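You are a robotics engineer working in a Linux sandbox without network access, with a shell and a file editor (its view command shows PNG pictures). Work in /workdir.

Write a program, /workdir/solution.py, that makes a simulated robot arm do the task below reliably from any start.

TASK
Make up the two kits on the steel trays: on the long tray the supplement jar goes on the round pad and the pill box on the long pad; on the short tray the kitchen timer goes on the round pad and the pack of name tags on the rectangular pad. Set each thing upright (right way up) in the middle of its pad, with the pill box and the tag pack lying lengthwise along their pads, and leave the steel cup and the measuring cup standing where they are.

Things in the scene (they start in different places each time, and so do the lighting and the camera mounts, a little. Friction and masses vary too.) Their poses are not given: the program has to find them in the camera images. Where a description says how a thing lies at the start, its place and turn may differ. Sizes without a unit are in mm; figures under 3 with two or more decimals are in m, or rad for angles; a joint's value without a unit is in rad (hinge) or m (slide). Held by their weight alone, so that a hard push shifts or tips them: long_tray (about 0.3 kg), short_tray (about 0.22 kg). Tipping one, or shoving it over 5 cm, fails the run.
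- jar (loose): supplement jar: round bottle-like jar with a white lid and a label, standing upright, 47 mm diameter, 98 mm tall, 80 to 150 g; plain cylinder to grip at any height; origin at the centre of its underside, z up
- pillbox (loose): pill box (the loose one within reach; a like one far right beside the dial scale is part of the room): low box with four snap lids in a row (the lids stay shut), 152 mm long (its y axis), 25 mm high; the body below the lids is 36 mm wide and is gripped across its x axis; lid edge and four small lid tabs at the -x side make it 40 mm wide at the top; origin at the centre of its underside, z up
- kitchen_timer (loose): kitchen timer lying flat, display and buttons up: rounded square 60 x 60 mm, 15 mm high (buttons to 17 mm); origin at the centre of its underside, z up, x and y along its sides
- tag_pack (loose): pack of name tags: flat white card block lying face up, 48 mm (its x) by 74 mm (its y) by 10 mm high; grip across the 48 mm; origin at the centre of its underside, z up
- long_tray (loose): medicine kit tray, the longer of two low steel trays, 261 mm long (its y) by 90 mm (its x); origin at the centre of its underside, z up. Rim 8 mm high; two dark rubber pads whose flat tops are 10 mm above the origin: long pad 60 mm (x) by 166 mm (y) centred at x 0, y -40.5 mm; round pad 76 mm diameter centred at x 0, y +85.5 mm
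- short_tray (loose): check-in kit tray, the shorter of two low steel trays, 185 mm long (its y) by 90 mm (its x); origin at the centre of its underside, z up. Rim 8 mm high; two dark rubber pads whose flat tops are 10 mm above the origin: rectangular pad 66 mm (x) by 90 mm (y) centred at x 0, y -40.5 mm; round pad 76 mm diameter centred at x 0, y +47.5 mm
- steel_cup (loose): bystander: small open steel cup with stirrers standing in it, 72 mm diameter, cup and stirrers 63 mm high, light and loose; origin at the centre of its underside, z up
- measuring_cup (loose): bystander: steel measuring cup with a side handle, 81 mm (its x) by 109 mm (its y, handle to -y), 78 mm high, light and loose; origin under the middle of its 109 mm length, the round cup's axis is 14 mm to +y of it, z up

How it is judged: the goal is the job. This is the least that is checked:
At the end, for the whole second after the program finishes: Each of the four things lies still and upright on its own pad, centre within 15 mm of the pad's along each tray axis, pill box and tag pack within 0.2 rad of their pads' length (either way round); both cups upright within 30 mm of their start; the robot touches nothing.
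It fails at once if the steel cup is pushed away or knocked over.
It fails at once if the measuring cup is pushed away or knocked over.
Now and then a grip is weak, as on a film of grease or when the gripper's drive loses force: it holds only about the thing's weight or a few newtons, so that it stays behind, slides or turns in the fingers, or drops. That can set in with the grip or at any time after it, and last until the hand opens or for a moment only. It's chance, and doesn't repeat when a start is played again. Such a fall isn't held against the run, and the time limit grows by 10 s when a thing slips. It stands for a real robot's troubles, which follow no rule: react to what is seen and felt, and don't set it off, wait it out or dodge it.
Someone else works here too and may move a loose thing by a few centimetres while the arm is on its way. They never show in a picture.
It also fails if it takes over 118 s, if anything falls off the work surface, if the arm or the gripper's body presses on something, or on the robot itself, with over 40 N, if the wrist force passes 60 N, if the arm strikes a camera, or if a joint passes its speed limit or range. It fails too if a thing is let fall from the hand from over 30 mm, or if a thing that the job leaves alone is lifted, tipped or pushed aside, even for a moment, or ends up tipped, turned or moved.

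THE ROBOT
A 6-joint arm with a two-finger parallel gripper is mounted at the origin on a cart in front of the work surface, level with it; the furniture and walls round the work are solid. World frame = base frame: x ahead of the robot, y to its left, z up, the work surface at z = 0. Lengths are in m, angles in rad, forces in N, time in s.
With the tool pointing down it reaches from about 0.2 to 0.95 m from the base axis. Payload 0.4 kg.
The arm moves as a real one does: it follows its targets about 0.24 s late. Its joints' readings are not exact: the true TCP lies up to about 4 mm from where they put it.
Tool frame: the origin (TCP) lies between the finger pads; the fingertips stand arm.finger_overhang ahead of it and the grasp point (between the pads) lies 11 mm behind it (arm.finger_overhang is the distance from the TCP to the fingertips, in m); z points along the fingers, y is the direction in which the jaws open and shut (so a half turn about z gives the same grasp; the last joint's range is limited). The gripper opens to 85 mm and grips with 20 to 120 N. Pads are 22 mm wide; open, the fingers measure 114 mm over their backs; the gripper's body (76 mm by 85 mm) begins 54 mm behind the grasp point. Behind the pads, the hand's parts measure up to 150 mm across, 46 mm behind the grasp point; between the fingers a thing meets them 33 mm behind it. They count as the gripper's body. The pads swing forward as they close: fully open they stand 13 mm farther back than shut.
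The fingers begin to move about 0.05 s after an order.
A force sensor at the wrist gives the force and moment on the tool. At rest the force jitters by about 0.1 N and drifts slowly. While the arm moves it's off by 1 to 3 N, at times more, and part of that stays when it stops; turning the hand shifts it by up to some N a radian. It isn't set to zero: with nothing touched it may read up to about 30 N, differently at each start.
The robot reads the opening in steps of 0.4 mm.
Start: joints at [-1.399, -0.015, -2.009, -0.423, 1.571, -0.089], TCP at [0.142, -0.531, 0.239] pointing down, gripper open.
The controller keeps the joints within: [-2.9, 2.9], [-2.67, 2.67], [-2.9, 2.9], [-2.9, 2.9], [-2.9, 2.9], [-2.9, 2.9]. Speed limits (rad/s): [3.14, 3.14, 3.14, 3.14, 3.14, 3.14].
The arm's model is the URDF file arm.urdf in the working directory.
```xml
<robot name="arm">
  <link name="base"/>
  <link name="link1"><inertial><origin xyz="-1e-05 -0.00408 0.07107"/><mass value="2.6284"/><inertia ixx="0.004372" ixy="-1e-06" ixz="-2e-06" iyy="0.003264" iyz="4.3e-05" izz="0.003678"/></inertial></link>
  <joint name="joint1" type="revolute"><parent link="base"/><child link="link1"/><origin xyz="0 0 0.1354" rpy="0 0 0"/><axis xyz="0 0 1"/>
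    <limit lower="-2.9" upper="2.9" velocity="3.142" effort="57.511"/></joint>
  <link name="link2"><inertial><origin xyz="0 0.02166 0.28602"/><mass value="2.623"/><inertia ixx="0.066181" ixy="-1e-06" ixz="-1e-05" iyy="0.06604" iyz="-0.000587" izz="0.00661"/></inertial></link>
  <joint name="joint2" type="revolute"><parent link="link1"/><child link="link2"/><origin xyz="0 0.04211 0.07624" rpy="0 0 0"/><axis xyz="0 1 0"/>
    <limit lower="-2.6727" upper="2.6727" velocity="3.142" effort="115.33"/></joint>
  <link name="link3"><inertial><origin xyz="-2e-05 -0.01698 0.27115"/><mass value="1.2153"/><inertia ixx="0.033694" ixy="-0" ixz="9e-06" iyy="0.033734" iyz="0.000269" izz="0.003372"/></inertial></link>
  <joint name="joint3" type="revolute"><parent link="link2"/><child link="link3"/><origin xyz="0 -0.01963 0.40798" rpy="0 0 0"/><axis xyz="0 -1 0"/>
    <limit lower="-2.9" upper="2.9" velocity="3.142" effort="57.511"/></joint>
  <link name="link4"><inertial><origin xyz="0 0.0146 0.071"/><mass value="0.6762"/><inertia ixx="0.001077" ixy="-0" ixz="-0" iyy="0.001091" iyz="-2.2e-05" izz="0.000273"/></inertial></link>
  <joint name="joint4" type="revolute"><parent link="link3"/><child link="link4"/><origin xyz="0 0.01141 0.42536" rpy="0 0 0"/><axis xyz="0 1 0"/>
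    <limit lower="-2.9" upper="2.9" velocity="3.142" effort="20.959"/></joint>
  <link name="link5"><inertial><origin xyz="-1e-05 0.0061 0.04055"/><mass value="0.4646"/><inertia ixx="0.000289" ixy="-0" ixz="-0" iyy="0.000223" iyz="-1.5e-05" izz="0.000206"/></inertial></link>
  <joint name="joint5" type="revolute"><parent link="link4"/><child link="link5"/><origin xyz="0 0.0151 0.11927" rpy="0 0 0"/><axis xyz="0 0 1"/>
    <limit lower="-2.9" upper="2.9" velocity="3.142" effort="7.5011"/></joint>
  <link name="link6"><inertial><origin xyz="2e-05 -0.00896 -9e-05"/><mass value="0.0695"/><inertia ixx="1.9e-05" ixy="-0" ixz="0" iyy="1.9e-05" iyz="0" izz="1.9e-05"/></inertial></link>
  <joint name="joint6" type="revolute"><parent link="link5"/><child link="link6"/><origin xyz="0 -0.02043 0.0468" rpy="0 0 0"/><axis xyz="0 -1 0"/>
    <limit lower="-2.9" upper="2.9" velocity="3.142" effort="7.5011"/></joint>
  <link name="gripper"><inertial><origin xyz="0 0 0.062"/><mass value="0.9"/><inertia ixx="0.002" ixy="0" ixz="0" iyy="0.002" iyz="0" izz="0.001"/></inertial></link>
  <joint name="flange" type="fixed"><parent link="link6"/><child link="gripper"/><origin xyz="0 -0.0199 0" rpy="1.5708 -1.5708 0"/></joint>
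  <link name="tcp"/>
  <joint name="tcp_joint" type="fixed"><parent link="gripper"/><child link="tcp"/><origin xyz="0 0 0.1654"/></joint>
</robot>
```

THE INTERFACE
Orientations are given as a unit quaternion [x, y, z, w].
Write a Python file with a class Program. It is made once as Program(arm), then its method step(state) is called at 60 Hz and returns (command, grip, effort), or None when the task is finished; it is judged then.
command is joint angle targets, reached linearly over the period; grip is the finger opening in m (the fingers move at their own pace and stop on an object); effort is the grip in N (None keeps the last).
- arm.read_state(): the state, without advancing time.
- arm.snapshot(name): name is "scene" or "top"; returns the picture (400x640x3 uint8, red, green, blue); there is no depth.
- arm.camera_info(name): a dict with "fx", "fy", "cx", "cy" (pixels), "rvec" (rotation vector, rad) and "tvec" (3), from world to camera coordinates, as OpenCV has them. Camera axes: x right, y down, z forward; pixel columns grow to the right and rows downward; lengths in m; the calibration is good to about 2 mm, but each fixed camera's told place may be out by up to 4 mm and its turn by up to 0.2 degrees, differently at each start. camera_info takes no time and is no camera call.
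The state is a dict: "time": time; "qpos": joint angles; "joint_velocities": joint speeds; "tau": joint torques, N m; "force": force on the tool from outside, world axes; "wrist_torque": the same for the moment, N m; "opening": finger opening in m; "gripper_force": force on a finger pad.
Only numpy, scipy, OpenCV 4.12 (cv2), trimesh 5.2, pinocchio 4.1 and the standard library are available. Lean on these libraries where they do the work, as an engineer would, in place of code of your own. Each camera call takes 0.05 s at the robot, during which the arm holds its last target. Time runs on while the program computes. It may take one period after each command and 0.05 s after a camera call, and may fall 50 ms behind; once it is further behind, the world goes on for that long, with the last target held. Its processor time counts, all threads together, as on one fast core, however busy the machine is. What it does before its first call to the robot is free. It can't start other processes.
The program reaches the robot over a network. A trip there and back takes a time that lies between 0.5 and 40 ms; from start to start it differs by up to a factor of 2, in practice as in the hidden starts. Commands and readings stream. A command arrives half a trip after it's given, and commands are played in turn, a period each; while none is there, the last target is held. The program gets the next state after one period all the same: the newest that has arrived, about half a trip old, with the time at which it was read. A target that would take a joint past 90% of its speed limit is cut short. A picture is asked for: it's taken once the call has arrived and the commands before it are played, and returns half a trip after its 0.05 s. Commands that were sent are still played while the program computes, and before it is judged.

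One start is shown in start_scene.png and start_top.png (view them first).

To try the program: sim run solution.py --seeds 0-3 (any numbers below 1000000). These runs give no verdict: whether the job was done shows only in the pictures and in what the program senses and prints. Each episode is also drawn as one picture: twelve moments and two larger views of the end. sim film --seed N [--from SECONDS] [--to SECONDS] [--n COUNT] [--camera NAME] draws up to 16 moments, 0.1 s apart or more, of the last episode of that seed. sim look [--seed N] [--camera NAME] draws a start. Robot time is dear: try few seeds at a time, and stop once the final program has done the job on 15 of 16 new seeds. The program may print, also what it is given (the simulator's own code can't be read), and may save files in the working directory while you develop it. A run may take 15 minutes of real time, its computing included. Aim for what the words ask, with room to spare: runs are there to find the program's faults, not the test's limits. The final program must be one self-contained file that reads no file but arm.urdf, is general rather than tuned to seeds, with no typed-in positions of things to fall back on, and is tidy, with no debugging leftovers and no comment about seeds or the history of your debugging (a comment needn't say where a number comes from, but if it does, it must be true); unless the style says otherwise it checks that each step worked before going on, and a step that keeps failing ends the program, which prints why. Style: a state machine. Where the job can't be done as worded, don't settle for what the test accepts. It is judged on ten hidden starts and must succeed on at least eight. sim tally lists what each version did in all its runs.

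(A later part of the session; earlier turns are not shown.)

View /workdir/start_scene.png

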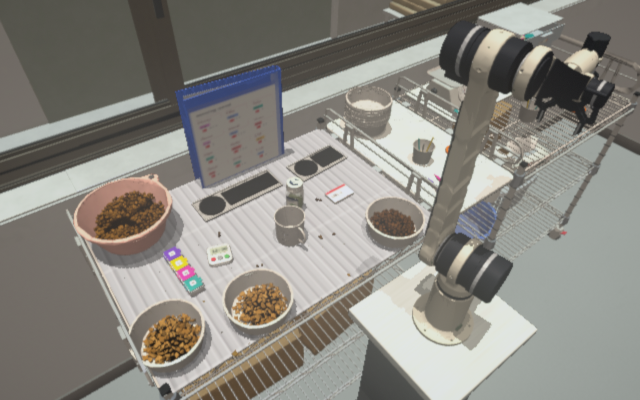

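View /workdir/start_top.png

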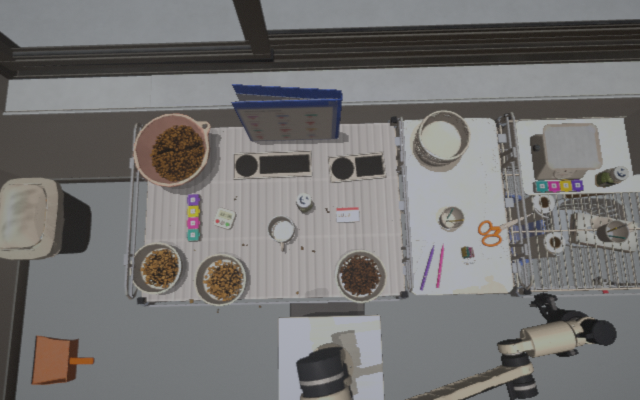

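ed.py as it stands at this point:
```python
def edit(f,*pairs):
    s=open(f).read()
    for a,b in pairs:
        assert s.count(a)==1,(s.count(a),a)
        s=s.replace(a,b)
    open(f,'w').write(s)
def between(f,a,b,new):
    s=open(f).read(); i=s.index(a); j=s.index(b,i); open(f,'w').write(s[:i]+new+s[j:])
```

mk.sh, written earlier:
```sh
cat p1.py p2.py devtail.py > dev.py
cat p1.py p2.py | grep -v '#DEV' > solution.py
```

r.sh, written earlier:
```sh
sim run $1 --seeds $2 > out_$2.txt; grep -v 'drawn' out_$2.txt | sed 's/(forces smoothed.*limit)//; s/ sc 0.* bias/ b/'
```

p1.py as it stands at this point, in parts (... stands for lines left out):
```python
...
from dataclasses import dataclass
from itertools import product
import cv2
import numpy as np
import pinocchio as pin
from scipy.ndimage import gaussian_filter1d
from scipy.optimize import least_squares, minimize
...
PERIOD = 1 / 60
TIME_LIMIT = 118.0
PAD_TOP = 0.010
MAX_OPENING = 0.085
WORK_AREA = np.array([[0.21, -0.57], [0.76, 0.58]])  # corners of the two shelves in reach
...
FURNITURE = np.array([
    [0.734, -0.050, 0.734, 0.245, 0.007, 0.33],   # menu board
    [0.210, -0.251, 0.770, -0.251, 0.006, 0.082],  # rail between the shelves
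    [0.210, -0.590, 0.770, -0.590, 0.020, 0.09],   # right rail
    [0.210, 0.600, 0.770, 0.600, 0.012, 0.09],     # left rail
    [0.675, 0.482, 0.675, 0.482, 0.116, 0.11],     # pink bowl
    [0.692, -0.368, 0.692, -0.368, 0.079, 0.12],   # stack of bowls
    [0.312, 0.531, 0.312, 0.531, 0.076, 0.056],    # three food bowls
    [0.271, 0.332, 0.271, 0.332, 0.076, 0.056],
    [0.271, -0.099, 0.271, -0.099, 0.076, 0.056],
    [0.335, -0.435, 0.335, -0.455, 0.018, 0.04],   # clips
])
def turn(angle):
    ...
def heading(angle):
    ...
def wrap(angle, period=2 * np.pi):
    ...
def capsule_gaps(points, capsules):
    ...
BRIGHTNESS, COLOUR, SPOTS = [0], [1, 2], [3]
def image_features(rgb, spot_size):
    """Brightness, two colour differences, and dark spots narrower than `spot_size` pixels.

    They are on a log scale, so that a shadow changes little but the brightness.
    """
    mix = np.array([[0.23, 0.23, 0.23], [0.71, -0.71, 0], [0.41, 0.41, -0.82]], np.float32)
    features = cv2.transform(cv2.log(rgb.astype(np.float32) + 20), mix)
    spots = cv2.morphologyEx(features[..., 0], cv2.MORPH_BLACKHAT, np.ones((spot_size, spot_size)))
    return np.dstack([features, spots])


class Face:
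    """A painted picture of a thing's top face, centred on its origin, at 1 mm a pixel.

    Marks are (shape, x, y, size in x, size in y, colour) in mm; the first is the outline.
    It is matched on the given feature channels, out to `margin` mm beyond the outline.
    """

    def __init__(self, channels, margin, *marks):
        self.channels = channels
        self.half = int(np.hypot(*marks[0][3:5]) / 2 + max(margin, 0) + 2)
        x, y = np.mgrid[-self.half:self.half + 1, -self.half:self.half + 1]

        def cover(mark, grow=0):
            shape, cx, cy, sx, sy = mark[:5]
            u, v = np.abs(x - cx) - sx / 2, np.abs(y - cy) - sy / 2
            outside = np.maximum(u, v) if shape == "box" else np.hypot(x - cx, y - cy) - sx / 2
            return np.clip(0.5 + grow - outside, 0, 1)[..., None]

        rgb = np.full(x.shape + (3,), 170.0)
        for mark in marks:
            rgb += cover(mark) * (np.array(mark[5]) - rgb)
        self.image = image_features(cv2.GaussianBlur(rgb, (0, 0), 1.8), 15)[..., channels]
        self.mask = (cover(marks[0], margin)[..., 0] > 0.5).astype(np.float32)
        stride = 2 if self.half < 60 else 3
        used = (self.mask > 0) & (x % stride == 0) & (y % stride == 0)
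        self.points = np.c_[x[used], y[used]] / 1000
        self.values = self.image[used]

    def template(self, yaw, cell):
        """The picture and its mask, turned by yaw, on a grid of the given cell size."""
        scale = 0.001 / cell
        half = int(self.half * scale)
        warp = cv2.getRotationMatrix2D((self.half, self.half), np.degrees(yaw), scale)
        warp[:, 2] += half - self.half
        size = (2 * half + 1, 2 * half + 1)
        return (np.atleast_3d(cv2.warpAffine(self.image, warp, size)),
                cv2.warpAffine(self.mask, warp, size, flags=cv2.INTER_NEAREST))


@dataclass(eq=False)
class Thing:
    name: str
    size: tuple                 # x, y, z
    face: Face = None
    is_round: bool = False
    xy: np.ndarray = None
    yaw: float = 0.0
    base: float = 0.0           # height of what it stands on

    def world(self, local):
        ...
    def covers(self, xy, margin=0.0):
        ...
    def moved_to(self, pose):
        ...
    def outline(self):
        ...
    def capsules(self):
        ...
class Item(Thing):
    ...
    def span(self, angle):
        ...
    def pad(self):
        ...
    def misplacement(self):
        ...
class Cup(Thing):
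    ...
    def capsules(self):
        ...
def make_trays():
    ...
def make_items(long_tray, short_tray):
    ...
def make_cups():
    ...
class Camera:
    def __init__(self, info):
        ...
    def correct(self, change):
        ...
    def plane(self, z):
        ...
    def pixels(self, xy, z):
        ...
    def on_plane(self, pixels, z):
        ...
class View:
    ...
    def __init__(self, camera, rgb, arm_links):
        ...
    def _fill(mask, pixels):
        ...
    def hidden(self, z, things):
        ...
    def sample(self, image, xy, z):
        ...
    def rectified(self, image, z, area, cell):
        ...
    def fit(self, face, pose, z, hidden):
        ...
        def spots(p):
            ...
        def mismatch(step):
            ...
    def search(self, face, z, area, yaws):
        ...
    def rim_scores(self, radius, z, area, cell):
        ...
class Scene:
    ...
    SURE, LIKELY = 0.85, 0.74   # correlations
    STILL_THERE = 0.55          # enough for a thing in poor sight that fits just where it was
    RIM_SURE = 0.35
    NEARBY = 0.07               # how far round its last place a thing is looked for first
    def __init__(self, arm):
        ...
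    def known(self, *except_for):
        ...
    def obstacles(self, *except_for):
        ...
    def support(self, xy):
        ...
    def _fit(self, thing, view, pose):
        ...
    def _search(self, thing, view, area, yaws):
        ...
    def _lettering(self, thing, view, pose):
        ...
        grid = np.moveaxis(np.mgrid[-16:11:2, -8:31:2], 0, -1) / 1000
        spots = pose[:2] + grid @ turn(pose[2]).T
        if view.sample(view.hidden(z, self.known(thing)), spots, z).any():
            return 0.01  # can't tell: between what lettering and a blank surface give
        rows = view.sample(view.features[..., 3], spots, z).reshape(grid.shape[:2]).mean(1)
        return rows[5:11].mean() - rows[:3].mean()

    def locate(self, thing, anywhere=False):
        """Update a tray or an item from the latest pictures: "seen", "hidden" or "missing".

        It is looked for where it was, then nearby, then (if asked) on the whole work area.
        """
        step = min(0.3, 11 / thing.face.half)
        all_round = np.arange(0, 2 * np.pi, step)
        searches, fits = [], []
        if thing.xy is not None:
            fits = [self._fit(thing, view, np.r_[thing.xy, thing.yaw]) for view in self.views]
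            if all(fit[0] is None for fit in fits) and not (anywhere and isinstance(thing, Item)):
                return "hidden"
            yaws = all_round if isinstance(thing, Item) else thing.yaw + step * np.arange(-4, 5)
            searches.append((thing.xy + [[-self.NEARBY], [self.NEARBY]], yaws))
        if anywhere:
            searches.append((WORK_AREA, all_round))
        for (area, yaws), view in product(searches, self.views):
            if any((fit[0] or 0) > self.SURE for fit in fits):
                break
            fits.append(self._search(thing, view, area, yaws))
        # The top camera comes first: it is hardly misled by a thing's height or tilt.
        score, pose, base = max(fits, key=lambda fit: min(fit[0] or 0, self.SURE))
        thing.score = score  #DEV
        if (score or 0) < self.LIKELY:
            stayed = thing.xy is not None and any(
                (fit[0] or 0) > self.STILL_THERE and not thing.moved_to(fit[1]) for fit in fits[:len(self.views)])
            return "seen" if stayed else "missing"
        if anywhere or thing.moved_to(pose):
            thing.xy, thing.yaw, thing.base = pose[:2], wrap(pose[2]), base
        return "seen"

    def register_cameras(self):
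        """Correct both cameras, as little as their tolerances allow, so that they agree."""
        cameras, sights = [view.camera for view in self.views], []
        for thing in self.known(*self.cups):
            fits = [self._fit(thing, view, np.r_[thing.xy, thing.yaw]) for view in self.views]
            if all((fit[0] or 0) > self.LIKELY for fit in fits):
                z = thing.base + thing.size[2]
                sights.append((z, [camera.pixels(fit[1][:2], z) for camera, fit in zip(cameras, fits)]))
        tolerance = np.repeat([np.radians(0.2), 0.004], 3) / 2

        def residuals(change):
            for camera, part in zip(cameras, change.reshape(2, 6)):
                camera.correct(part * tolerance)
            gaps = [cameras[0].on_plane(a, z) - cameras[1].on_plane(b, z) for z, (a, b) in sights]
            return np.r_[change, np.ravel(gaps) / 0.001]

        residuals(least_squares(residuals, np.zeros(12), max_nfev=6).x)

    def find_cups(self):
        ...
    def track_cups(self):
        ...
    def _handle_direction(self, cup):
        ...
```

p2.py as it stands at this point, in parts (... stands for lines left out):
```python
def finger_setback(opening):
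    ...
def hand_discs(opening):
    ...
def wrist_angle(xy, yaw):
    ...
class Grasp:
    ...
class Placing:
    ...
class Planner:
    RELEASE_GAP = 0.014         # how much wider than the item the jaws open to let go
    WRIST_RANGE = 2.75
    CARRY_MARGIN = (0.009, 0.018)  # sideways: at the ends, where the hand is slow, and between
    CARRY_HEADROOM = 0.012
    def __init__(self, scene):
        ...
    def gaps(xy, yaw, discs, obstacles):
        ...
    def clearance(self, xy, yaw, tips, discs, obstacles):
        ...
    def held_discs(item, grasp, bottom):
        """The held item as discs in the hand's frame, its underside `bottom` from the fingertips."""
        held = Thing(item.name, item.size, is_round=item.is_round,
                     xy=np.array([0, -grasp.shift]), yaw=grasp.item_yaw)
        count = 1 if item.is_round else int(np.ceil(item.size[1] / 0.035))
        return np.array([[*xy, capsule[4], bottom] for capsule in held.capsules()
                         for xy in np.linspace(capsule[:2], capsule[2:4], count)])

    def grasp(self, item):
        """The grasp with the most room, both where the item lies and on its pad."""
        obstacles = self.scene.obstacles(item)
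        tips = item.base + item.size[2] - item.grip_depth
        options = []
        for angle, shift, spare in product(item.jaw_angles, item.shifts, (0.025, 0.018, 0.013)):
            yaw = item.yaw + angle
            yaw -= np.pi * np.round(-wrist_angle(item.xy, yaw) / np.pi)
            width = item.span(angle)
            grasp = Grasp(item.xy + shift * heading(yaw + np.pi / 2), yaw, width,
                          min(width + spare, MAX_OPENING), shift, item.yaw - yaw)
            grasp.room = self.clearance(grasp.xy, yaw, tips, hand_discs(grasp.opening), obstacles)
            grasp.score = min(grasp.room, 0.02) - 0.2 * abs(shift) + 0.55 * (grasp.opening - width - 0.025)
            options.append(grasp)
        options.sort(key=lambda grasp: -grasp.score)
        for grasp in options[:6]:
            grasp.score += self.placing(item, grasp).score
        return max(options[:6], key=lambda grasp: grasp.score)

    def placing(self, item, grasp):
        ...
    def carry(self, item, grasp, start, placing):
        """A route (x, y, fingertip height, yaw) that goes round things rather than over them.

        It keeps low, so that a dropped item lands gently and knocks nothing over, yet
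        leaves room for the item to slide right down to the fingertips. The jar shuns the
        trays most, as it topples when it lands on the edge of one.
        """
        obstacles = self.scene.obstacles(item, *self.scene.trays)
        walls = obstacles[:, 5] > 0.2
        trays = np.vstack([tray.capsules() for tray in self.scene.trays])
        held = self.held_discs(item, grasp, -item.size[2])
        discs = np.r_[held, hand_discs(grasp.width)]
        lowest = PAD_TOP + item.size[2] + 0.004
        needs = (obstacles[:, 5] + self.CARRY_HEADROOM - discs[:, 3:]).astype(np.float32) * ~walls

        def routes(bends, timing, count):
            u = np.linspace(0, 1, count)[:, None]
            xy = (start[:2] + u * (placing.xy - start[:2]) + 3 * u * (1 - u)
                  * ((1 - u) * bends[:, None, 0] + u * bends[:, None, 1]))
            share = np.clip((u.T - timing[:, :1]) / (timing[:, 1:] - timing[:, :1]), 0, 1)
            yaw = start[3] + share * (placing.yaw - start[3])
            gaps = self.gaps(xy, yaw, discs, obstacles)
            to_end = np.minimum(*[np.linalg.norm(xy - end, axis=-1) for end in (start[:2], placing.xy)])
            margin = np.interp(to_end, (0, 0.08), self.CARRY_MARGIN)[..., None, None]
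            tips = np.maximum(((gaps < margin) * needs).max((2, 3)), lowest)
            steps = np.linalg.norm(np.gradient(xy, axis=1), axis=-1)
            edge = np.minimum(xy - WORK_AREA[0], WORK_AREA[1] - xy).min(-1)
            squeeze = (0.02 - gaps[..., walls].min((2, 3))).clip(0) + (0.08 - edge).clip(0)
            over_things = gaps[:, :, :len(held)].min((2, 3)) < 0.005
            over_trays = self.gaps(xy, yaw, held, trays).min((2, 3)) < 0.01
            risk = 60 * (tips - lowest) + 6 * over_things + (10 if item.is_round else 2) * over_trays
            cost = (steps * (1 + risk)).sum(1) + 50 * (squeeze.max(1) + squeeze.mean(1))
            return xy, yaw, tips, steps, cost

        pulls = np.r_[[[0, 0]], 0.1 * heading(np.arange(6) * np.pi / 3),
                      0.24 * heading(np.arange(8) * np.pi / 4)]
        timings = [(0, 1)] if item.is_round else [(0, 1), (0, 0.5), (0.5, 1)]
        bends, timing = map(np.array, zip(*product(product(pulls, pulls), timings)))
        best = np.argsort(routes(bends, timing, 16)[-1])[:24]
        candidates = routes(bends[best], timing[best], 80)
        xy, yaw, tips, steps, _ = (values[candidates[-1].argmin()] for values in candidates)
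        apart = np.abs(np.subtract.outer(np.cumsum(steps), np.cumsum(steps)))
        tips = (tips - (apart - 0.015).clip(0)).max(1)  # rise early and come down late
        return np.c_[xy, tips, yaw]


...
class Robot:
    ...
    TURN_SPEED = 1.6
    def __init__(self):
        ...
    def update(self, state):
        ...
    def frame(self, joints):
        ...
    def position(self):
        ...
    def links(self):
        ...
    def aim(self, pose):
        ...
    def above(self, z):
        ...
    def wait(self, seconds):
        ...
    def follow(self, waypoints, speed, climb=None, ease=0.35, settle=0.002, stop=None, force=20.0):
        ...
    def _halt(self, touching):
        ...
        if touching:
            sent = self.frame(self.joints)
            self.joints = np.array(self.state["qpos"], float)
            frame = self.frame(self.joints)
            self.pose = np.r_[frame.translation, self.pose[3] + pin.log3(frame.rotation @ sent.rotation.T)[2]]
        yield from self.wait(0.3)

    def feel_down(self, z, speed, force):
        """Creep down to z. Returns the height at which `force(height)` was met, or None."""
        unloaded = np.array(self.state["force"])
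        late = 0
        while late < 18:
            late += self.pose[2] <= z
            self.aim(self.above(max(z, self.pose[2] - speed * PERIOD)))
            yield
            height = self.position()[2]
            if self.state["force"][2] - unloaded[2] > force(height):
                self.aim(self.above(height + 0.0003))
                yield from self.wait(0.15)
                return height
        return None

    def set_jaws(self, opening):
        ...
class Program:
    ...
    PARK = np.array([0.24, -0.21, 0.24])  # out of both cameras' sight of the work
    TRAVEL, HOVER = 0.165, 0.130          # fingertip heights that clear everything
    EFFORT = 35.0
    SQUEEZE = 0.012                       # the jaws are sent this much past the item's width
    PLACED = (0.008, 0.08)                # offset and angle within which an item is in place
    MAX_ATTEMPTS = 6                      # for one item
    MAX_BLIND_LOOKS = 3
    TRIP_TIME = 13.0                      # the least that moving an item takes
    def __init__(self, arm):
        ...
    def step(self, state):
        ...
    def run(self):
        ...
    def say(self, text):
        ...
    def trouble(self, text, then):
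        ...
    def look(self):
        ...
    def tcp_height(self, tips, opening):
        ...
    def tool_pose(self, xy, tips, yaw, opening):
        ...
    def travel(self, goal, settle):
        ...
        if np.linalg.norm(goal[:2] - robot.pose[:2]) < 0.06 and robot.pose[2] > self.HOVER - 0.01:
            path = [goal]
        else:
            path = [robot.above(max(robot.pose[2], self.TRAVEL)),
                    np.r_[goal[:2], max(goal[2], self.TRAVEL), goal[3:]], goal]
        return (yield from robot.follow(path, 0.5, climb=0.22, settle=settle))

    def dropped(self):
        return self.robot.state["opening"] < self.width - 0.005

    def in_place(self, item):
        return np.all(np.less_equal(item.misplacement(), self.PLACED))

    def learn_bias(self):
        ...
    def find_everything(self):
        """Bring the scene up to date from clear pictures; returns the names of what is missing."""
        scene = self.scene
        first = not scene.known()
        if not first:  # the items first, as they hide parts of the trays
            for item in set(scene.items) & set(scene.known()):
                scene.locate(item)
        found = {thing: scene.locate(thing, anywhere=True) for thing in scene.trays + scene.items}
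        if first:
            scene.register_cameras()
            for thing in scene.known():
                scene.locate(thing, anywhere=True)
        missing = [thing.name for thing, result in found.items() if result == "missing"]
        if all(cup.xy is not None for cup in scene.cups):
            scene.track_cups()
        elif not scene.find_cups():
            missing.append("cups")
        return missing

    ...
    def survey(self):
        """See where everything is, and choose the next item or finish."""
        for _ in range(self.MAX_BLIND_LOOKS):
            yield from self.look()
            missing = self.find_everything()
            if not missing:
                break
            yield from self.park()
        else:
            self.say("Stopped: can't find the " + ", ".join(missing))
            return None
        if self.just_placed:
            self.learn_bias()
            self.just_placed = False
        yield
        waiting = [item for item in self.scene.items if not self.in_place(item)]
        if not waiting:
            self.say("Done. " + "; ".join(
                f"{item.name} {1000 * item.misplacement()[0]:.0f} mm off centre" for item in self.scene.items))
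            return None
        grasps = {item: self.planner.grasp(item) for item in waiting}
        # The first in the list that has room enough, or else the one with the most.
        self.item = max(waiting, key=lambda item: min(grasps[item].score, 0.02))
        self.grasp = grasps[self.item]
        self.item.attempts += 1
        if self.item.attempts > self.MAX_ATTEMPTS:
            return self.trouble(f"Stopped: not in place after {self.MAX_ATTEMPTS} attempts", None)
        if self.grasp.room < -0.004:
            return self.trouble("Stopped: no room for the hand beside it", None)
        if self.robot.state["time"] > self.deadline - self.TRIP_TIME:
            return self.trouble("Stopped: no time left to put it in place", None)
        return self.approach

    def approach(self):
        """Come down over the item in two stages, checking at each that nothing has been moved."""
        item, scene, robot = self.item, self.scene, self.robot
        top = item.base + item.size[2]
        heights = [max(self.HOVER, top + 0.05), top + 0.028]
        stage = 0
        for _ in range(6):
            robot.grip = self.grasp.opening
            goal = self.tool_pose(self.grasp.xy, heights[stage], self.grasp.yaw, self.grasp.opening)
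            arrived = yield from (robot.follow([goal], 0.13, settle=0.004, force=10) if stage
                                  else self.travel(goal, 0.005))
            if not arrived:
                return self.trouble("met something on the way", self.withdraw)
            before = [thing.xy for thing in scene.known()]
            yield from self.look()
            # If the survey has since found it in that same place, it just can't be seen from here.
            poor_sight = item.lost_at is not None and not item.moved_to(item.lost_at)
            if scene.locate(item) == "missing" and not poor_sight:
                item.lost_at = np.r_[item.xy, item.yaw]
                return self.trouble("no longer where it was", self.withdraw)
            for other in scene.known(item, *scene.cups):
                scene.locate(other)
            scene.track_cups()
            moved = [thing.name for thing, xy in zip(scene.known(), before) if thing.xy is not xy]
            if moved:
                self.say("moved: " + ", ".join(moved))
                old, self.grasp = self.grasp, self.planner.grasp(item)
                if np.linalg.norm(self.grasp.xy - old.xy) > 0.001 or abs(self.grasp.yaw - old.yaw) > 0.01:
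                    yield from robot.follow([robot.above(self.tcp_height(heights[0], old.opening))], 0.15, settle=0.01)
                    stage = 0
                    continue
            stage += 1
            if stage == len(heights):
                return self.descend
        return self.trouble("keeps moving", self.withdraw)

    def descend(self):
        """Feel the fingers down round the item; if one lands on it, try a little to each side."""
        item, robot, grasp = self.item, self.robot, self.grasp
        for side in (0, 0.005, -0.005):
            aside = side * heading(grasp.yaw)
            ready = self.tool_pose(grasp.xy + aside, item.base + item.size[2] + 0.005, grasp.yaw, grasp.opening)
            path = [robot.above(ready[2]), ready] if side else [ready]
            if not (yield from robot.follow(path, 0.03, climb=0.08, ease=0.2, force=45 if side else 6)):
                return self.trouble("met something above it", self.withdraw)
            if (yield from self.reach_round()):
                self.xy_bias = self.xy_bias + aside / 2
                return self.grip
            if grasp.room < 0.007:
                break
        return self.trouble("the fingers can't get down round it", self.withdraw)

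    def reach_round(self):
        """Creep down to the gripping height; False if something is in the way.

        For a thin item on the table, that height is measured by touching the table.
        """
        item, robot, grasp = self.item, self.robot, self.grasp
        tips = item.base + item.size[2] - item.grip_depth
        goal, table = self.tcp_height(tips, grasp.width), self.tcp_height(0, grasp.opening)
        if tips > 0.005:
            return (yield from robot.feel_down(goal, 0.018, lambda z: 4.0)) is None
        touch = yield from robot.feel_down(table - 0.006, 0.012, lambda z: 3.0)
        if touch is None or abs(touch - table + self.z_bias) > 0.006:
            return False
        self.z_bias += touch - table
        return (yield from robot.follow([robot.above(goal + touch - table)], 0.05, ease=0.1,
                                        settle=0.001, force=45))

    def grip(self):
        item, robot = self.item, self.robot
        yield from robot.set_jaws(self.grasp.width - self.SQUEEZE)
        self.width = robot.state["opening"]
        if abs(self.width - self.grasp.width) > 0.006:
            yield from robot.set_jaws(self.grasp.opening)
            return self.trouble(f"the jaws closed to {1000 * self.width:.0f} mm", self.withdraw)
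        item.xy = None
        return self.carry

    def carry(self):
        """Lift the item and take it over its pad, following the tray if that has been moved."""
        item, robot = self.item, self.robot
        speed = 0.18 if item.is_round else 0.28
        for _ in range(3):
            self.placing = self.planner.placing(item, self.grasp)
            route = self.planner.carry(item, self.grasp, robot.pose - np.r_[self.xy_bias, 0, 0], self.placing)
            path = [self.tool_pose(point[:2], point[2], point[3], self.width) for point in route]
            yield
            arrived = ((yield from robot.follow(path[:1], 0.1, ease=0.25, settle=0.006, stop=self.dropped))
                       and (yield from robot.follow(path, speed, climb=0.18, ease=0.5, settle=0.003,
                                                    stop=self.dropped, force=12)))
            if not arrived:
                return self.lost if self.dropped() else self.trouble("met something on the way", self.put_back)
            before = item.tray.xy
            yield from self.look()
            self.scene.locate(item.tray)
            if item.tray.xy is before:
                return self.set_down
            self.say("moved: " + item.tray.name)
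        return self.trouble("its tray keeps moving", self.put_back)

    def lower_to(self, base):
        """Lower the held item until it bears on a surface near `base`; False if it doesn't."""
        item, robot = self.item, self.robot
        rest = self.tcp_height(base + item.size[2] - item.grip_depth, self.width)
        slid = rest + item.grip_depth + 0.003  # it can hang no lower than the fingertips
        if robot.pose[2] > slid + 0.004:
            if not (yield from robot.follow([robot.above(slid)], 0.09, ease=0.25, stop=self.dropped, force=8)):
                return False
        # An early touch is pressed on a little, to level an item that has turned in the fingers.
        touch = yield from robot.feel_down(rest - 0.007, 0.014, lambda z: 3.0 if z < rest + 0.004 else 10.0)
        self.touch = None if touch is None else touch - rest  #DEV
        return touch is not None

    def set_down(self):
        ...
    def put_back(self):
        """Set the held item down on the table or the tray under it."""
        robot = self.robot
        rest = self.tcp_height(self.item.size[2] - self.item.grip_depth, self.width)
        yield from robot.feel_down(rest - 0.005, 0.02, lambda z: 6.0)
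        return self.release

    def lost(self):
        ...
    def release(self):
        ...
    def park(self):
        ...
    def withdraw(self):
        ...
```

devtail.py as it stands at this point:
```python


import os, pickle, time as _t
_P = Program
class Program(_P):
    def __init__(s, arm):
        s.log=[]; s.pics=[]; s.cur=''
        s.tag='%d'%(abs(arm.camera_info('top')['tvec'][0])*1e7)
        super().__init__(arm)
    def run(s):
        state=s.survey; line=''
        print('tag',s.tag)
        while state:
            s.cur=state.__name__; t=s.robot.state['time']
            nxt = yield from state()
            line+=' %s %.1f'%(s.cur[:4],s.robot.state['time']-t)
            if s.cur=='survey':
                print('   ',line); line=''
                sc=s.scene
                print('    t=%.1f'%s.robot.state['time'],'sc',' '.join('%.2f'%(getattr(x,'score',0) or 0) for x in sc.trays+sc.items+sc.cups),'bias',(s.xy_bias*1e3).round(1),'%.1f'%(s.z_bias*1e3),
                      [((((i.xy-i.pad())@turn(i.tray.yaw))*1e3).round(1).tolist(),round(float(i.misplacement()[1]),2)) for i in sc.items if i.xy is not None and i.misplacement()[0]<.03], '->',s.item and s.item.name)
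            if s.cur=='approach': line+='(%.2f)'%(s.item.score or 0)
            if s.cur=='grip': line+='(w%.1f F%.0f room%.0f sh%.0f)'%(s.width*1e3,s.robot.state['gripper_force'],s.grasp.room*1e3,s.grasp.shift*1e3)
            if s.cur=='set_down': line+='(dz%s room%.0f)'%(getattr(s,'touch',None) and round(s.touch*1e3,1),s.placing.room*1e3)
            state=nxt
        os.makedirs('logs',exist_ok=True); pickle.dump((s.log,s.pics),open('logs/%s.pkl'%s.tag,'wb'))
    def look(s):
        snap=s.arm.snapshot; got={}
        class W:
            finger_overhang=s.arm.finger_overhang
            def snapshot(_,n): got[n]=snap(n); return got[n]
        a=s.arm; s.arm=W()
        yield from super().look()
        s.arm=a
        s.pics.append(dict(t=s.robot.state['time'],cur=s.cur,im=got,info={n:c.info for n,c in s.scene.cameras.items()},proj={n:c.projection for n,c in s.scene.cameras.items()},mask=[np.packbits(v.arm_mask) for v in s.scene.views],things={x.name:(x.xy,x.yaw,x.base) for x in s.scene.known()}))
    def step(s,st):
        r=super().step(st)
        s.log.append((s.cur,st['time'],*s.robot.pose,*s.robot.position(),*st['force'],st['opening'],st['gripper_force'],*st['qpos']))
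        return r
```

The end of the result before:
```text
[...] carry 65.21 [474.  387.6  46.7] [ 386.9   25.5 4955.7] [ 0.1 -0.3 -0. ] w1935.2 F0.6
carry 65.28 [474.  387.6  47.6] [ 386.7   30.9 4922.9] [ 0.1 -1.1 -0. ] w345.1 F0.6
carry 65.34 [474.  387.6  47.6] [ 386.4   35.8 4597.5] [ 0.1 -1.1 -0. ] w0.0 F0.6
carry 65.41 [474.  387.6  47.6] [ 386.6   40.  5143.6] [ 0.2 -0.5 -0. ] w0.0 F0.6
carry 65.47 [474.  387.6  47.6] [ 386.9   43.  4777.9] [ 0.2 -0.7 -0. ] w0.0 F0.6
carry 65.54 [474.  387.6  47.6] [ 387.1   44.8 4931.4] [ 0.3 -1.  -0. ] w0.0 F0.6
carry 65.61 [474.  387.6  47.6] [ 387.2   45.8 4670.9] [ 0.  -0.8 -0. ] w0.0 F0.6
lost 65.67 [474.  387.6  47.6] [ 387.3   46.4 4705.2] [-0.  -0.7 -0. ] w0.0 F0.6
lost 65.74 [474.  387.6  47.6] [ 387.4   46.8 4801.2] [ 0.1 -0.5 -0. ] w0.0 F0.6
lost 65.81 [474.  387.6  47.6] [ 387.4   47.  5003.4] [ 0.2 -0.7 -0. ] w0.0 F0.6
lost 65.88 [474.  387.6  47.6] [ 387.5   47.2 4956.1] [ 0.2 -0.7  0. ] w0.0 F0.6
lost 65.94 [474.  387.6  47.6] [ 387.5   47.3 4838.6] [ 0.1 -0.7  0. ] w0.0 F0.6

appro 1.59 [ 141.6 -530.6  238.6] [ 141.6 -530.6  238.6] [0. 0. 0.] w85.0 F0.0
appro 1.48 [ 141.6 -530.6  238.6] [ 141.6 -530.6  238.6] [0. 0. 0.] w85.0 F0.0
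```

```bash
cd /workdir; python - <<'E'
from ed import *
between('p1.py','    def locate(self, thing','    def register_cameras','''    def locate(self, thing, anywhere=False):
        """Update a tray or an item from the latest pictures; False if it has gone.

        It is looked for where it was, then nearby, then (if asked) on the whole work area.
        If its last place is hidden, it is taken to be there still.
        """
        is_item = isinstance(thing, Item)
        step = min(0.3, 11 / thing.face.half)
        all_round = np.arange(0, 2 * np.pi, step)
        searches, fits = [], []
        if thing.xy is not None:
            for view in self.views:
                parallax = np.r_[thing.parallax if view is self.views[1] else (0, 0), 0]
                score, pose, base = self._fit(thing, view, np.r_[thing.xy, thing.yaw] + parallax)
                fits.append((score, pose - parallax, base))
            if not anywhere and all(fit[0] is None for fit in fits):
                return True
            searches.append((thing.xy + [[-self.NEARBY], [self.NEARBY]],
                             all_round if is_item else thing.yaw + step * np.arange(-4, 5)))
        stayed = any((score or 0) > self.STILL_THERE and not thing.moved_to(pose) for score, pose, _ in fits)
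        if anywhere:
            searches.append((WORK_AREA, all_round))
        for (area, yaws), view in product(searches, self.views):
            if any((fit[0] or 0) > self.SURE for fit in fits):
                break
            fits.append(self._search(thing, view, area, yaws))
        # The top camera comes first: it is hardly misled by a thing's height or tilt.
        score, pose, base = max(fits, key=lambda fit: min(fit[0] or 0, self.SURE))
        thing.score = score  #DEV
        if (score or 0) < (self.LIKELY if is_item or anywhere else self.SURE):
            return stayed
        if anywhere or thing.moved_to(pose):
            thing.xy, thing.yaw, thing.base = pose[:2], wrap(pose[2]), base
            score, aslant, _ = self._fit(thing, self.views[1], pose)
            thing.parallax = aslant[:2] - thing.xy if (score or 0) > self.LIKELY else (0, 0)
        return True

''')
edit('p1.py',("    base: float = 0.0           # height of what it stands on\n","    base: float = 0.0           # height of what it stands on\n    parallax: tuple = (0, 0)    # how far off the scene camera sees it, as when it lies tilted\n"),
("    lost_at:","    bad_grasps: tuple = ()\n    lost_at:"))
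between('p2.py','        scene = self.scene\n        first','        if all(cup.xy','''        scene = self.scene
        if any(tray.xy is None for tray in scene.trays):
            if not all([scene.locate(tray, anywhere=True) for tray in scene.trays]):
                return ["trays"]
            for item in scene.items:
                scene.locate(item, anywhere=True)
            scene.register_cameras()
            for tray in scene.trays:
                scene.locate(tray, anywhere=True)
        missing = [item.name for item in scene.items if not scene.locate(item, anywhere=True)]
        for tray in scene.trays:  # after the items, which hide parts of them
            scene.locate(tray)
''')
edit('p2.py',
('if scene.locate(item) == "missing" and not poor_sight','if not scene.locate(item) and not poor_sight'),
("""            options.append(grasp)
""","""            grasp.score -= 0.01 * sum(np.linalg.norm(bad.xy - grasp.xy) < 0.01
                                      and abs(wrap(bad.yaw - yaw, np.pi)) < 0.3 for bad in item.bad_grasps)
            grasp.score -= self.endangers_cup(item, grasp)
            options.append(grasp)
"""),
("    def grasp(self, item):",'''    def endangers_cup(self, item, grasp):
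        cups = np.vstack([cup.capsules() for cup in self.scene.cups])
        tips = item.base + item.size[2] - item.grip_depth
        return self.clearance(grasp.xy, grasp.yaw, tips, hand_discs(grasp.opening), cups) < 0

    def grasp(self, item):'''),
("""        if self.grasp.room < -0.004:
            return self.trouble("Stopped: no room for the hand beside it", None)
""","""        if self.planner.endangers_cup(self.item, self.grasp):
            return self.trouble("Stopped: it can't be gripped without touching a cup", None)
"""),
("robot.follow([goal], 0.13, settle=0.004, force=10) if stage","robot.follow([goal], self.sink_speed(), settle=0.004, force=8) if stage"),
("climb=0.08, ease=0.2, force=45 if side else 6)):","climb=min(0.08, self.sink_speed()), ease=0.2,\n                                            force=45 if side else 6)):"),
("    def dropped(self):",'''    def sink_speed(self):
        """Slow enough to stop on contact where the hand may brush something."""
        return 0.13 if self.grasp.room > 0.004 else 0.025

    def weak_grip(self):
        return self.robot.state["gripper_force"] < self.EFFORT / 3

    def dropped(self):'''),
("""        return self.trouble("the fingers can't""","""        item.bad_grasps += (grasp,)
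        return self.trouble("the fingers can't"""),
("""            yield from robot.set_jaws(self.grasp.opening)
""","""            item.bad_grasps += (self.grasp,)
            yield from robot.set_jaws(self.grasp.opening)
"""),
("""                old, self.grasp = self.grasp, self.planner.grasp(item)
""","""                old, self.grasp = self.grasp, self.planner.grasp(item)
                if self.planner.endangers_cup(item, self.grasp):
                    return self.withdraw
"""),
("""            arrived = ((yield from robot.follow(path[:1], 0.1, ease=0.25, settle=0.006, stop=self.dropped))
                       and (yield from robot.follow(path, speed, climb=0.18, ease=0.5, settle=0.003,
                                                    stop=self.dropped, force=12)))
            if not arrived:
""","""            if not (yield from robot.follow(path[:1], 0.1, ease=0.25, settle=0.006, stop=self.weak_grip)):
                return self.lost if self.dropped() else self.trouble("it doesn't lift safely", self.put_back)
            if not (yield from robot.follow(path, speed, climb=0.18, ease=0.5, settle=0.003,
                                            stop=self.dropped, force=12)):
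"""),
("""        yield from robot.feel_down(rest - 0.005, 0.02, lambda z: 6.0)
        return self.release
""","""        yield from robot.feel_down(rest - 0.003, 0.016, lambda z: 4.0, stop=self.dropped)
        return self.lost if self.dropped() else self.release
"""),
("def feel_down(self, z, speed, force):","def feel_down(self, z, speed, force, stop=None):"),
("        while late < 18:","        while late < 18 and not (stop and stop()):"),
("lambda z: 3.0 if z < rest + 0.004 else 10.0)","lambda z: 3.0 if z < rest + 0.004 else 10.0,\n                                           stop=self.dropped)"),
("""            cost = (steps * (1 + risk)).sum(1) + 50 * (squeeze.max(1) + squeeze.mean(1))
""","""            cost = ((steps * (1 + risk)).sum(1) + 8 * (tips.max(1) - lowest)
                    + 50 * (squeeze.max(1) + squeeze.mean(1)))
"""),
("routes(bends, timing, 16)[-1])[:24]","routes(bends, timing, 24)[-1])[:60]"),
)
between('p2.py','        tips = item.base + item.size[2] - item.grip_depth\n        goal, table','    def grip(self)','''        top = item.base + item.size[2]
        tips = top - item.grip_depth
        thin = tips < 0.005
        table = self.tcp_height(0, grasp.opening)
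        touch = yield from robot.feel_down(table - 0.007 if thin else self.tcp_height(tips, grasp.width),
                                           0.012 if thin else 0.018, lambda z: 3.0)
        if touch is None:
            return not thin
        if thin and abs(touch - table + self.z_bias) < 0.0065:
            self.z_bias += touch - table
        else:  # a finger is on something, such as a tray's rim: grip above that
            tips = max(tips, touch - table + 0.0015)
        return tips < top - 0.003 and (yield from robot.follow(
            [robot.above(self.tcp_height(tips, grasp.width))], 0.05, ease=0.1, settle=0.001, force=45))

''')
edit('devtail.py',("            if s.cur=='approach'","""            if s.cur in('carry','set_down'):
                w=[r[1]-t for r in s.log if r[1]>t and r[13]<12]
                if w: line+='[WEAK %.2f-%.2f]'%(w[0],w[-1])
            if s.cur=='approach'"""))
E
sed -i 's/v\[6:9\]/v[5:8]/; s/v\[9:12\]/v[8:11]/g; s/v\[12\]/v[11]/; s/v\[13\]/v[12]/' lg.py
sh mk.sh; python t2.py | cut -c1-2,17- ; sh r.sh dev.py 18-23
```

```text
00.00 | tag r 19 s  0 p 23 z 14 q-1.3 -1.2 | tim r 47 s  0 p 13 z 32 q-1.2 -1.1 | pil r 59 s  0 p 19 z 94 q-1.0 -1.8 | jar r 70 s  0 p 24 z 14 q-1.2 -1.2 0.02 0.03
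0101 | tag r 46 s  0 p 30 z 14 q-1.2 -1.8 | tim r 20 s  0 p 13 z 14 q-1.6 -1.7 | pil r 22 s  0 p 36 z 90 q 0.7 -1.2 | jar r 81 s  0 p 24 z 47 q 1.3  2.1 0.02 0.03
0200 | tag r 30 s  0 p 68 z 14 q-1.5 -1.6 | tim r 45 s  0 p 18 z 14 q-0.1 -1.5 | pil r 39 s  0 p 42 z 14 q 0.9  2.0 | jar r 35 s  0 p 24 z 47 q 1.1  1.5 0.03 0.03
0301 | tag r 19 s  0 p 72 z 14 q-0.4 -1.2 | tim r 62 s  0 p 13 z 14 q-0.9 -1.0 | pil r 20 s  0 p 47 z 94 q-0.8 -1.8 | jar r 26 s  0 p 24 z 14 q 0.6  0.7 0.03 0.03
0400 | tag r 41 s  0 p 43 z 14 q 1.3  1.6 | tim r 39 s  0 p 18 z 14 q-0.2 -1.4 | pil r 79 s  0 p 28 z 94 q-0.4  2.0 | jar r 72 s  0 p 24 z 14 q-1.3 -1.4 0.03 0.03
05.01 | tag r 42 s  0 p 50 z 20 q 1.3  2.1 | tim r 25 s  0 p 13 z 14 q-0.9 -1.0 | pil r 69 s  0 p 49 z 94 q-0.5  1.5 | jar r 22 s  0 p 24 z 14 q 0.3 -0.3 0.02 0.02
06.00 | tag r 19 s  0 p 50 z 20 q-1.0 -1.6 | tim r 40 s  0 p 18 z 14 q 0.7  1.6 | pil r 64 s  0 p 31 z110 q-0.7 -1.2 | jar r 99 s  0 p 24 z 14 q-1.1 -0.4 0.03 0.02
07.00 | tag r 20 s -8 p 77 z 14 q-0.8 -1.4 | tim r 29 s  0 p 18 z 32 q-0.9 -1.2 | jar r 75 s  0 p 57 z 14 q-0.4 -0.5 | pil r  9 s  0 p 24 z 94 q-0.7 -1.5 0.01 0.16
08.00 | tag r 44 s  0 p 13 z 14 q-1.2 -1.5 | tim r 23 s -8 p 18 z 14 q 0.9  1.8 | pil r 59 s  0 p 28 z 94 q-0.6  1.3 | jar r 79 s  0 p 24 z 14 q 0.4  0.7 0.02 0.02
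09.01 | tag r 38 s  0 p 82 z 17 q 1.5  1.5 | tim r 66 s  0 p 13 z 14 q-1.2 -1.5 | pil r 24 s  0 p 20 z 14 q 0.6  1.7 | jar r 28 s  0 p 24 z 14 q-0.6  0.3 0.02 0.02
10.00 | tag r 35 s  0 p 53 z 14 q-0.6 -1.9 | tim r 34 s  0 p 13 z 14 q-1.2 -1.7 | pil r 61 s  0 p 24 z 14 q 0.6 -1.2 | jar r 99 s  0 p 24 z 14 q 0.6  0.7 0.02 0.03
11.00 | tag r 60 s  0 p 22 z 14 q 1.5  1.5 | tim r 20 s  0 p 13 z 14 q-1.1 -1.5 | pil r 67 s  0 p 39 z 94 q-0.3  1.9 | jar r 64 s  0 p 24 z 14 q-0.1  0.2 0.02 0.03
1200 | tag r 26 s  0 p 51 z 14 q-1.5 -1.3 | tim r 36 s  0 p 13 z 32 q-0.8 -1.2 | pil r 29 s 19 p 82 z 90 q 0.4 -1.8 | jar r 33 s  0 p 24 z 14 q-0.5 -0.0 0.03 0.03
13.00 | tag r 21 s  0 p 67 z 14 q 1.5  2.1 | tim r 83 s  0 p 13 z 39 q-1.4 -1.0 | pil r 17 s-19 p 64 z 94 q-0.8 -1.6 | jar r 23 s  0 p 24 z 14 q-1.1 -0.7 0.02 0.02
14.00 | tag r 46 s  0 p 30 z 14 q 1.4  1.4 | tim r 49 s  0 p 13 z 14 q-0.9 -1.6 | pil r 80 s  0 p 34 z 14 q 0.6 -1.2 | jar r 78 s  0 p 24 z 14 q 0.6  1.0 0.03 0.03
15.00 | tag r 35 s  0 p 31 z 14 q-1.0 -1.0 | jar r 89 s  0 p 68 z 14 q-0.1  0.2 | tim r 50 s  0 p 18 z 32 q 0.1 -0.9 | pil r 18 s-38 p 24 z 90 q 0.8 -1.7 0.01 0.16
161 | tag r 25 s  0 p 58 z 14 q-0.6 -1.4 | tim r 24 s  8 p 18 z 35 q-0.5 -1.2 | pil r 53 s  0 p 39 z 49 q 0.6 -1.6 | jar r 53 s  0 p 24 z 14 q-1.5 -1.6 0.02 0.02
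17.01 | tag r 43 s  0 p 66 z 14 q-1.0 -1.8 | tim r 55 s  0 p 18 z 14 q-0.1 -1.6 | jar r 22 s  0 p 51 z 14 q-1.2 -0.4 | pil r 21 s 57 p 24 z 90 q 0.4  1.8 0.01 0.13
18.00 | tim r 34 s  0 p 69 z 14 q-1.3 -1.1 | pil r 59 s  0 p 10 z 94 q-0.9 -1.6 | jar r 99 s  0 p 24 z 14 q-1.4 -1.7 | tag r 18 s  8 p -0 z 27 q 1.2  0.3 0.01 0.12
1900 | tag r 21 s 16 p 42 z 14 q 0.9  1.6 | tim r 19 s  0 p 13 z 14 q-1.4 -1.4 | pil r 76 s  0 p  5 z 94 q-0.9 -1.8 | jar r 41 s  0 p 20 z 14 q 0.3 -0.3 0.03 0.03
2001 | tag r 16 s  0 p 67 z 14 q 1.5  1.6 | jar r 99 s  0 p 29 z 14 q 0.7  0.7 | tim r 11 s -8 p 18 z 17 q 0.0 -1.5 | pil r 41 s  0 p  1 z 94 q 0.8  1.3 0.01 0.17
211 | tag r 60 s  0 p 60 z 14 q 1.5  1.6 | tim r 20 s  0 p 11 z 14 q-0.7 -1.4 | pil r 78 s  0 p 44 z 94 q-0.9 -1.1 | jar r 50 s  0 p 24 z 14 q 0.5  1.3 0.02 0.02
2200 | tag r 49 s  0 p 19 z 14 q-0.9 -1.4 | tim r 21 s  0 p 13 z 14 q-1.4 -1.3 | pil r 39 s  0 p 20 z 49 q 0.8  1.4 | jar r 99 s  0 p 24 z 14 q 1.2  1.0 0.02 0.03
2300 | tag r 53 s  0 p 55 z 14 q-1.0 -1.7 | tim r 22 s  0 p  7 z 14 q-1.1 -1.5 | pil r 89 s  0 p 42 z 14 q 0.6 -1.2 | jar r 99 s  0 p 24 z 14 q 0.9  1.0 0.03 0.03
[ 53057804  0.23859453 -2.88076724] [-0.0001061  -0.00131891 -0.00301795 -0.00572697  0.00028208 -0.00010651]
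seed 18: ran (61.9 s, 1.9 s of it while the program computed)
  peaks : {'wrist_N': 11.6, 'joint_speed': 0.61}; upsets: ['pillbox was moved 35 mm at 4.4 s']
  printed:
    tag 274923
         surv 1.6
        t=1.6 b [0. 0.] 0.0 [] -> tag pack
       4.8 s  moved: pill box
         appr 4.5(0.93) desc 3.0 grip 0.3(w46.7 F38 room25 sh0) carr 2.4 set_ 1.4(dz-0.1 room58) rele 0.2 with 2.5 surv 0.1
        t=16.1 b [-0.6 -0.4] 1.7 [([1.3, 0.9], 0.0)] -> timer
         appr 2.7(0.88) desc 3.6 grip 0.3(w59.5 F39 room24 sh8) carr 3.4 set_ 2.3(dz0.7 room17) rele 0.2 with 2.6 surv 0.1
        t=31.4 b [-0.6 -0.9] 1.3 [([1.4, 2.0], 0.0), ([0.1, 0.5], 0.0)] -> pill box
         appr 3.5(0.95) desc 2.1 grip 0.3(w35.1 F38 room34 sh0) carr 5.9 set_ 2.1(dz0.1 room39) rele 0.2 with 2.3 surv 0.1
        t=48.0 b [-0.1 -0.6] 1.3 [([1.4, 1.8], 0.0), ([0.0, 0.5], 0.0), ([-1.1, 0.0], 0.01)] -> jar
      60.5 s  Done. tag pack 2 mm off centre; timer 0 mm off centre; pill box 1 mm off centre; jar 1 mm off centre
         appr 2.3(0.83) desc 2.4 grip 0.3(w45.1 F39 room53 sh0) carr 2.4 set_ 2.4(dz0.7 room24) rele 0.2 with 2.2 surv 0.1
        t=60.5 b [ 0.8 -0.2] 1.3 [([1.4, 2.0], 0.0), ([-0.0, 0.5], 0.0), ([-1.0, 0.0], 0.01), ([-1.4, -1.2], 0.0)] -> jar
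seed 19: ran (59.55 s, 1.88 s of it while the program computed)
  peaks : {'wrist_N': 15.01, 'joint_speed': 0.71}
  printed:
    tag 184554
         surv 1.6
        t=1.6 b [0. 0.] 0.0 [] -> timer
         appr 4.3(0.93) desc 3.5 grip 0.3(w59.5 F38 room34 sh0) carr 2.5 set_ 1.7(dz0.6 room69) rele 0.3 with 2.7 surv 0.2
        t=17.0 b [1. 0.] 1.5 [([-1.3, 0.2], 0.0)] -> pill box
         appr 2.9(0.93) desc 2.2 grip 0.3(w35.1 F38 room58 sh0) carr 3.6 set_ 2.1(dz0.1 room10) rele 0.2 with 2.3 surv 0.2
        t=30.8 b [ 1.3 -2.5] 1.5 [([-1.3, 0.2], 0.0), ([-0.1, 3.0], 0.0)] -> jar
         appr 2.5(0.91) desc 2.4 grip 0.3(w45.1 F38 room174 sh0) carr 2.7 set_ 2.5(dz0.6 room21) rele 0.3 with 2.2 surv 0.2
        t=43.9 b [ 1.4 -2.4] 1.5 [([-1.4, 0.2], 0.0), ([0.1, 3.1], 0.0), ([-0.4, 0.3], 0.0)] -> tag pack
      58.1 s  Done. tag pack 5 mm off centre; timer 1 mm off centre; pill box 3 mm off centre; jar 0 mm off centre
         appr 3.5(0.96) desc 3.1 grip 0.2(w72.6 F41 room26 sh16) carr 2.5 set_ 2.0(dz0.2 room-1) rele 0.2 with 2.5 surv 0.1
        t=58.1 b [ 1.5 -2.6] 1.4 [([-0.1, -4.7], 0.01), ([-1.4, 0.1], 0.0), ([0.0, 3.1], 0.0), ([-0.4, 0.3], 0.0)] -> tag pack
seed 20: ran (72.62 s, 2.12 s of it while the program computed)
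  peaks : {'wrist_N': 20.92, 'joint_speed': 0.66}; upsets: ['pillbox was moved 26 mm at 29.3 s']
  printed:
    tag 4153
         surv 1.6
        t=1.6 b [0. 0.] 0.0 [] -> tag pack
         appr 3.2(0.96) desc 3.0 grip 0.3(w46.7 F37 room16 sh0) carr 2.6 set_ 1.4(dz0.2 room67) rele 0.2 with 2.4 surv 0.1
        t=15.0 b [-0.6 -0.2] 1.3 [([0.8, -0.2], 0.01)] -> jar
         appr 2.2(0.86) desc 2.4 grip 0.3(w44.7 F39 room187 sh0) carr 2.7 set_ 2.5(dz0.7 room28) rele 0.2 with 2.1 surv 0.1
        t=27.6 b [0.2 3.4] 1.3 [([0.9, -0.2], 0.01), ([-2.2, -4.0], 0.0)] -> timer
      29.6 s  moved: pill box
         appr 3.3(0.94) desc 3.6 grip 0.3(w58.7 F38 room11 sh-8) carr 2.9 set_ 1.7(dz0.4 room18) rele 0.2 with 2.6 surv 0.1
        t=42.5 b [-1.   3.7] 1.2 [([1.2, -0.9], 0.01), ([1.8, -1.5], 0.0), ([-2.0, -4.1], 0.0)] -> pill box
      54.6 s  pill box: met something above its pad
         appr 3.5(0.96) desc 2.2 grip 0.3(w35.1 F39 room52 sh0) carr 5.0 set_ 1.1(dz0.4 room1) put_ 1.0 rele 0.2 with 1.6 surv 0.1
        t=57.6 b [-1.   3.7] 1.2 [([1.2, -0.9], 0.0), ([1.6, -1.3], 0.0), ([-18.7, 7.1], 0.12), ([-2.0, -4.1], 0.0)] -> pill box
      71.2 s  Done. tag pack 1 mm off centre; timer 2 mm off centre; pill box 4 mm off centre; jar 4 mm off centre
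         appr 2.7(0.94) desc 2.2 grip 0.3(w35.1 F37 room36 sh0) carr 2.3 set_ 3.4(dz0.5 room1) rele 0.2 with 2.3 surv 0.1
        t=71.2 b [-0.6  3.8] 1.2 [([1.2, -1.1], 0.0), ([1.7, -1.3], 0.0), ([-0.6, 4.5], 0.02), ([-2.3, -4.1], 0.0)] -> pill box
seed 21: ran (61.53 s, 1.82 s of it while the program computed)
  peaks : {'wrist_N': 15.39, 'joint_speed': 0.57}
  printed:
    tag 108323
         surv 1.6
        t=1.6 b [0. 0.] 0.0 [] -> tag pack
         appr 3.4(0.96) desc 3.0 grip 0.3(w46.7 F37 room60 sh0) carr 2.3 set_ 1.4(dz0.3 room60) rele 0.2 with 2.2 surv 0.2
        t=14.7 b [-4.1  0.8] 1.3 [([5.6, -1.2], 0.0)] -> timer
         appr 4.1(0.97) desc 3.6 grip 0.3(w59.5 F38 room20 sh0) carr 2.6 set_ 1.7(dz0.5 room11) rele 0.3 with 2.4 surv 0.1
        t=29.8 b [-4.2  1. ] 1.5 [([5.7, -1.1], 0.01), ([-0.0, -0.8], 0.0)] -> pill box
         appr 2.8(0.92) desc 2.2 grip 0.3(w35.1 F39 room78 sh0) carr 4.5 set_ 2.1(dz0.0 room44) rele 0.3 with 2.6 surv 0.1
        t=44.8 b [-5.1 -1.6] 1.5 [([5.8, -1.1], 0.01), ([-0.1, -0.7], 0.0), ([1.6, 2.3], 0.0)] -> jar
      60.2 s  Done. tag pack 6 mm off centre; timer 1 mm off centre; pill box 3 mm off centre; jar 2 mm off centre
         appr 2.6(0.85) desc 2.5 grip 0.3(w45.1 F40 room51 sh0) carr 4.5 set_ 2.5(dz1.0 room22) rele 0.3 with 2.5 surv 0.1
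        t=60.2 b [-5.  -1.5] 1.5 [([5.7, -1.0], 0.01), ([-0.1, -0.7], 0.0), ([1.8, 2.6], 0.0), ([1.8, -1.7], 0.0)] -> jar
seed 22: ran (60.57 s, 1.9 s of it while the program computed)
  peaks : {'wrist_N': 16.97, 'joint_speed': 0.63}
  printed:
    tag 61909
         surv 1.6
        t=1.6 b [0. 0.] 0.0 [] -> tag pack
         appr 4.6(0.96) desc 3.0 grip 0.3(w46.7 F37 room50 sh0) carr 2.1 set_ 1.4(dz0.2 room19) rele 0.2 with 2.6 surv 0.2
        t=16.1 b [ 0.1 -0.1] 1.6 [([0.1, 0.8], 0.01)] -> timer
         appr 2.9(0.92) desc 3.6 grip 0.3(w59.5 F38 room21 sh0) carr 3.4 set_ 1.7(dz0.7 room12) rele 0.3 with 2.8 surv 0.1
        t=31.1 b [1.1 0.1] 1.4 [([0.5, 0.3], 0.0), ([-1.8, 0.3], 0.0)] -> pill box
         appr 3.5(0.96) desc 2.2 grip 0.4(w35.1 F39 room39 sh0) carr 4.1 set_ 2.1(dz0.1 room19) rele 0.3 with 2.4 surv 0.1
        t=46.2 b [2.1 1.4] 1.4 [([0.5, 0.5], 0.0), ([-1.8, 0.2], 0.0), ([-1.7, -2.5], 0.01)] -> jar
      59.2 s  Done. tag pack 0 mm off centre; timer 2 mm off centre; pill box 3 mm off centre; jar 1 mm off centre
         appr 2.5(0.85) desc 2.5 grip 0.3(w45.1 F38 room168 sh0) carr 2.6 set_ 2.5(dz0.8 room27) rele 0.3 with 2.2 surv 0.1
        t=59.2 b [2.4 2. ] 1.4 [([0.4, 0.4], 0.0), ([-1.8, 0.3], 0.0), ([-1.6, -2.5], 0.01), ([-0.6, -1.4], 0.0)] -> jar
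seed 23: ran (58.63 s, 1.68 s of it while the program computed)
  peaks : {'wrist_N': 12.57, 'joint_speed': 0.67}; upsets: ['pillbox was moved 27 mm at 16.5 s']
  printed:
    tag 229180
         surv 1.4
        t=1.4 b [0. 0.] 0.0 [] -> tag pack
         appr 4.0(0.94) desc 3.0 grip 0.3(w46.7 F37 room53 sh0) carr 2.4 set_ 1.4(dz0.4 room55) rele 0.2 with 2.3 surv 0.1
        t=15.1 b [-0.8  0.3] 1.4 [([0.8, -1.0], 0.01)] -> timer
      17.0 s  moved: pill box
         appr 3.2(0.95) desc 3.5 grip 0.3(w59.5 F38 room22 sh0) carr 3.3 set_ 1.7(dz0.7 room7) rele 0.2 with 2.4 surv 0.1
        t=29.9 b [-0.3  0.4] 1.4 [([1.1, -0.8], 0.01), ([-0.8, -0.6], 0.0)] -> pill box
         appr 3.3(0.97) desc 2.1 grip 0.3(w35.1 F39 room62 sh0) carr 3.1 set_ 2.1(dz0.2 room42) rele 0.2 with 2.5 surv 0.1
        t=43.9 b [-1.1  3.6] 1.4 [([1.1, -1.0], 0.01), ([-0.7, -0.7], 0.0), ([1.6, -4.3], 0.01)] -> jar
      57.2 s  Done. tag pack 1 mm off centre; timer 1 mm off centre; pill box 4 mm off centre; jar 2 mm off centre
         appr 2.8(0.86) desc 2.4 grip 0.3(w45.1 F39 room200 sh0) carr 2.6 set_ 2.4(dz0.7 room28) rele 0.2 with 2.4 surv 0.1
        t=57.2 b [-0.9  3.9] 1.4 [([1.1, -0.9], 0.01), ([-0.7, -0.8], 0.0), ([1.6, -4.5], 0.0), ([1.7, -1.3], 0.0)] -> jar
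6 run
```

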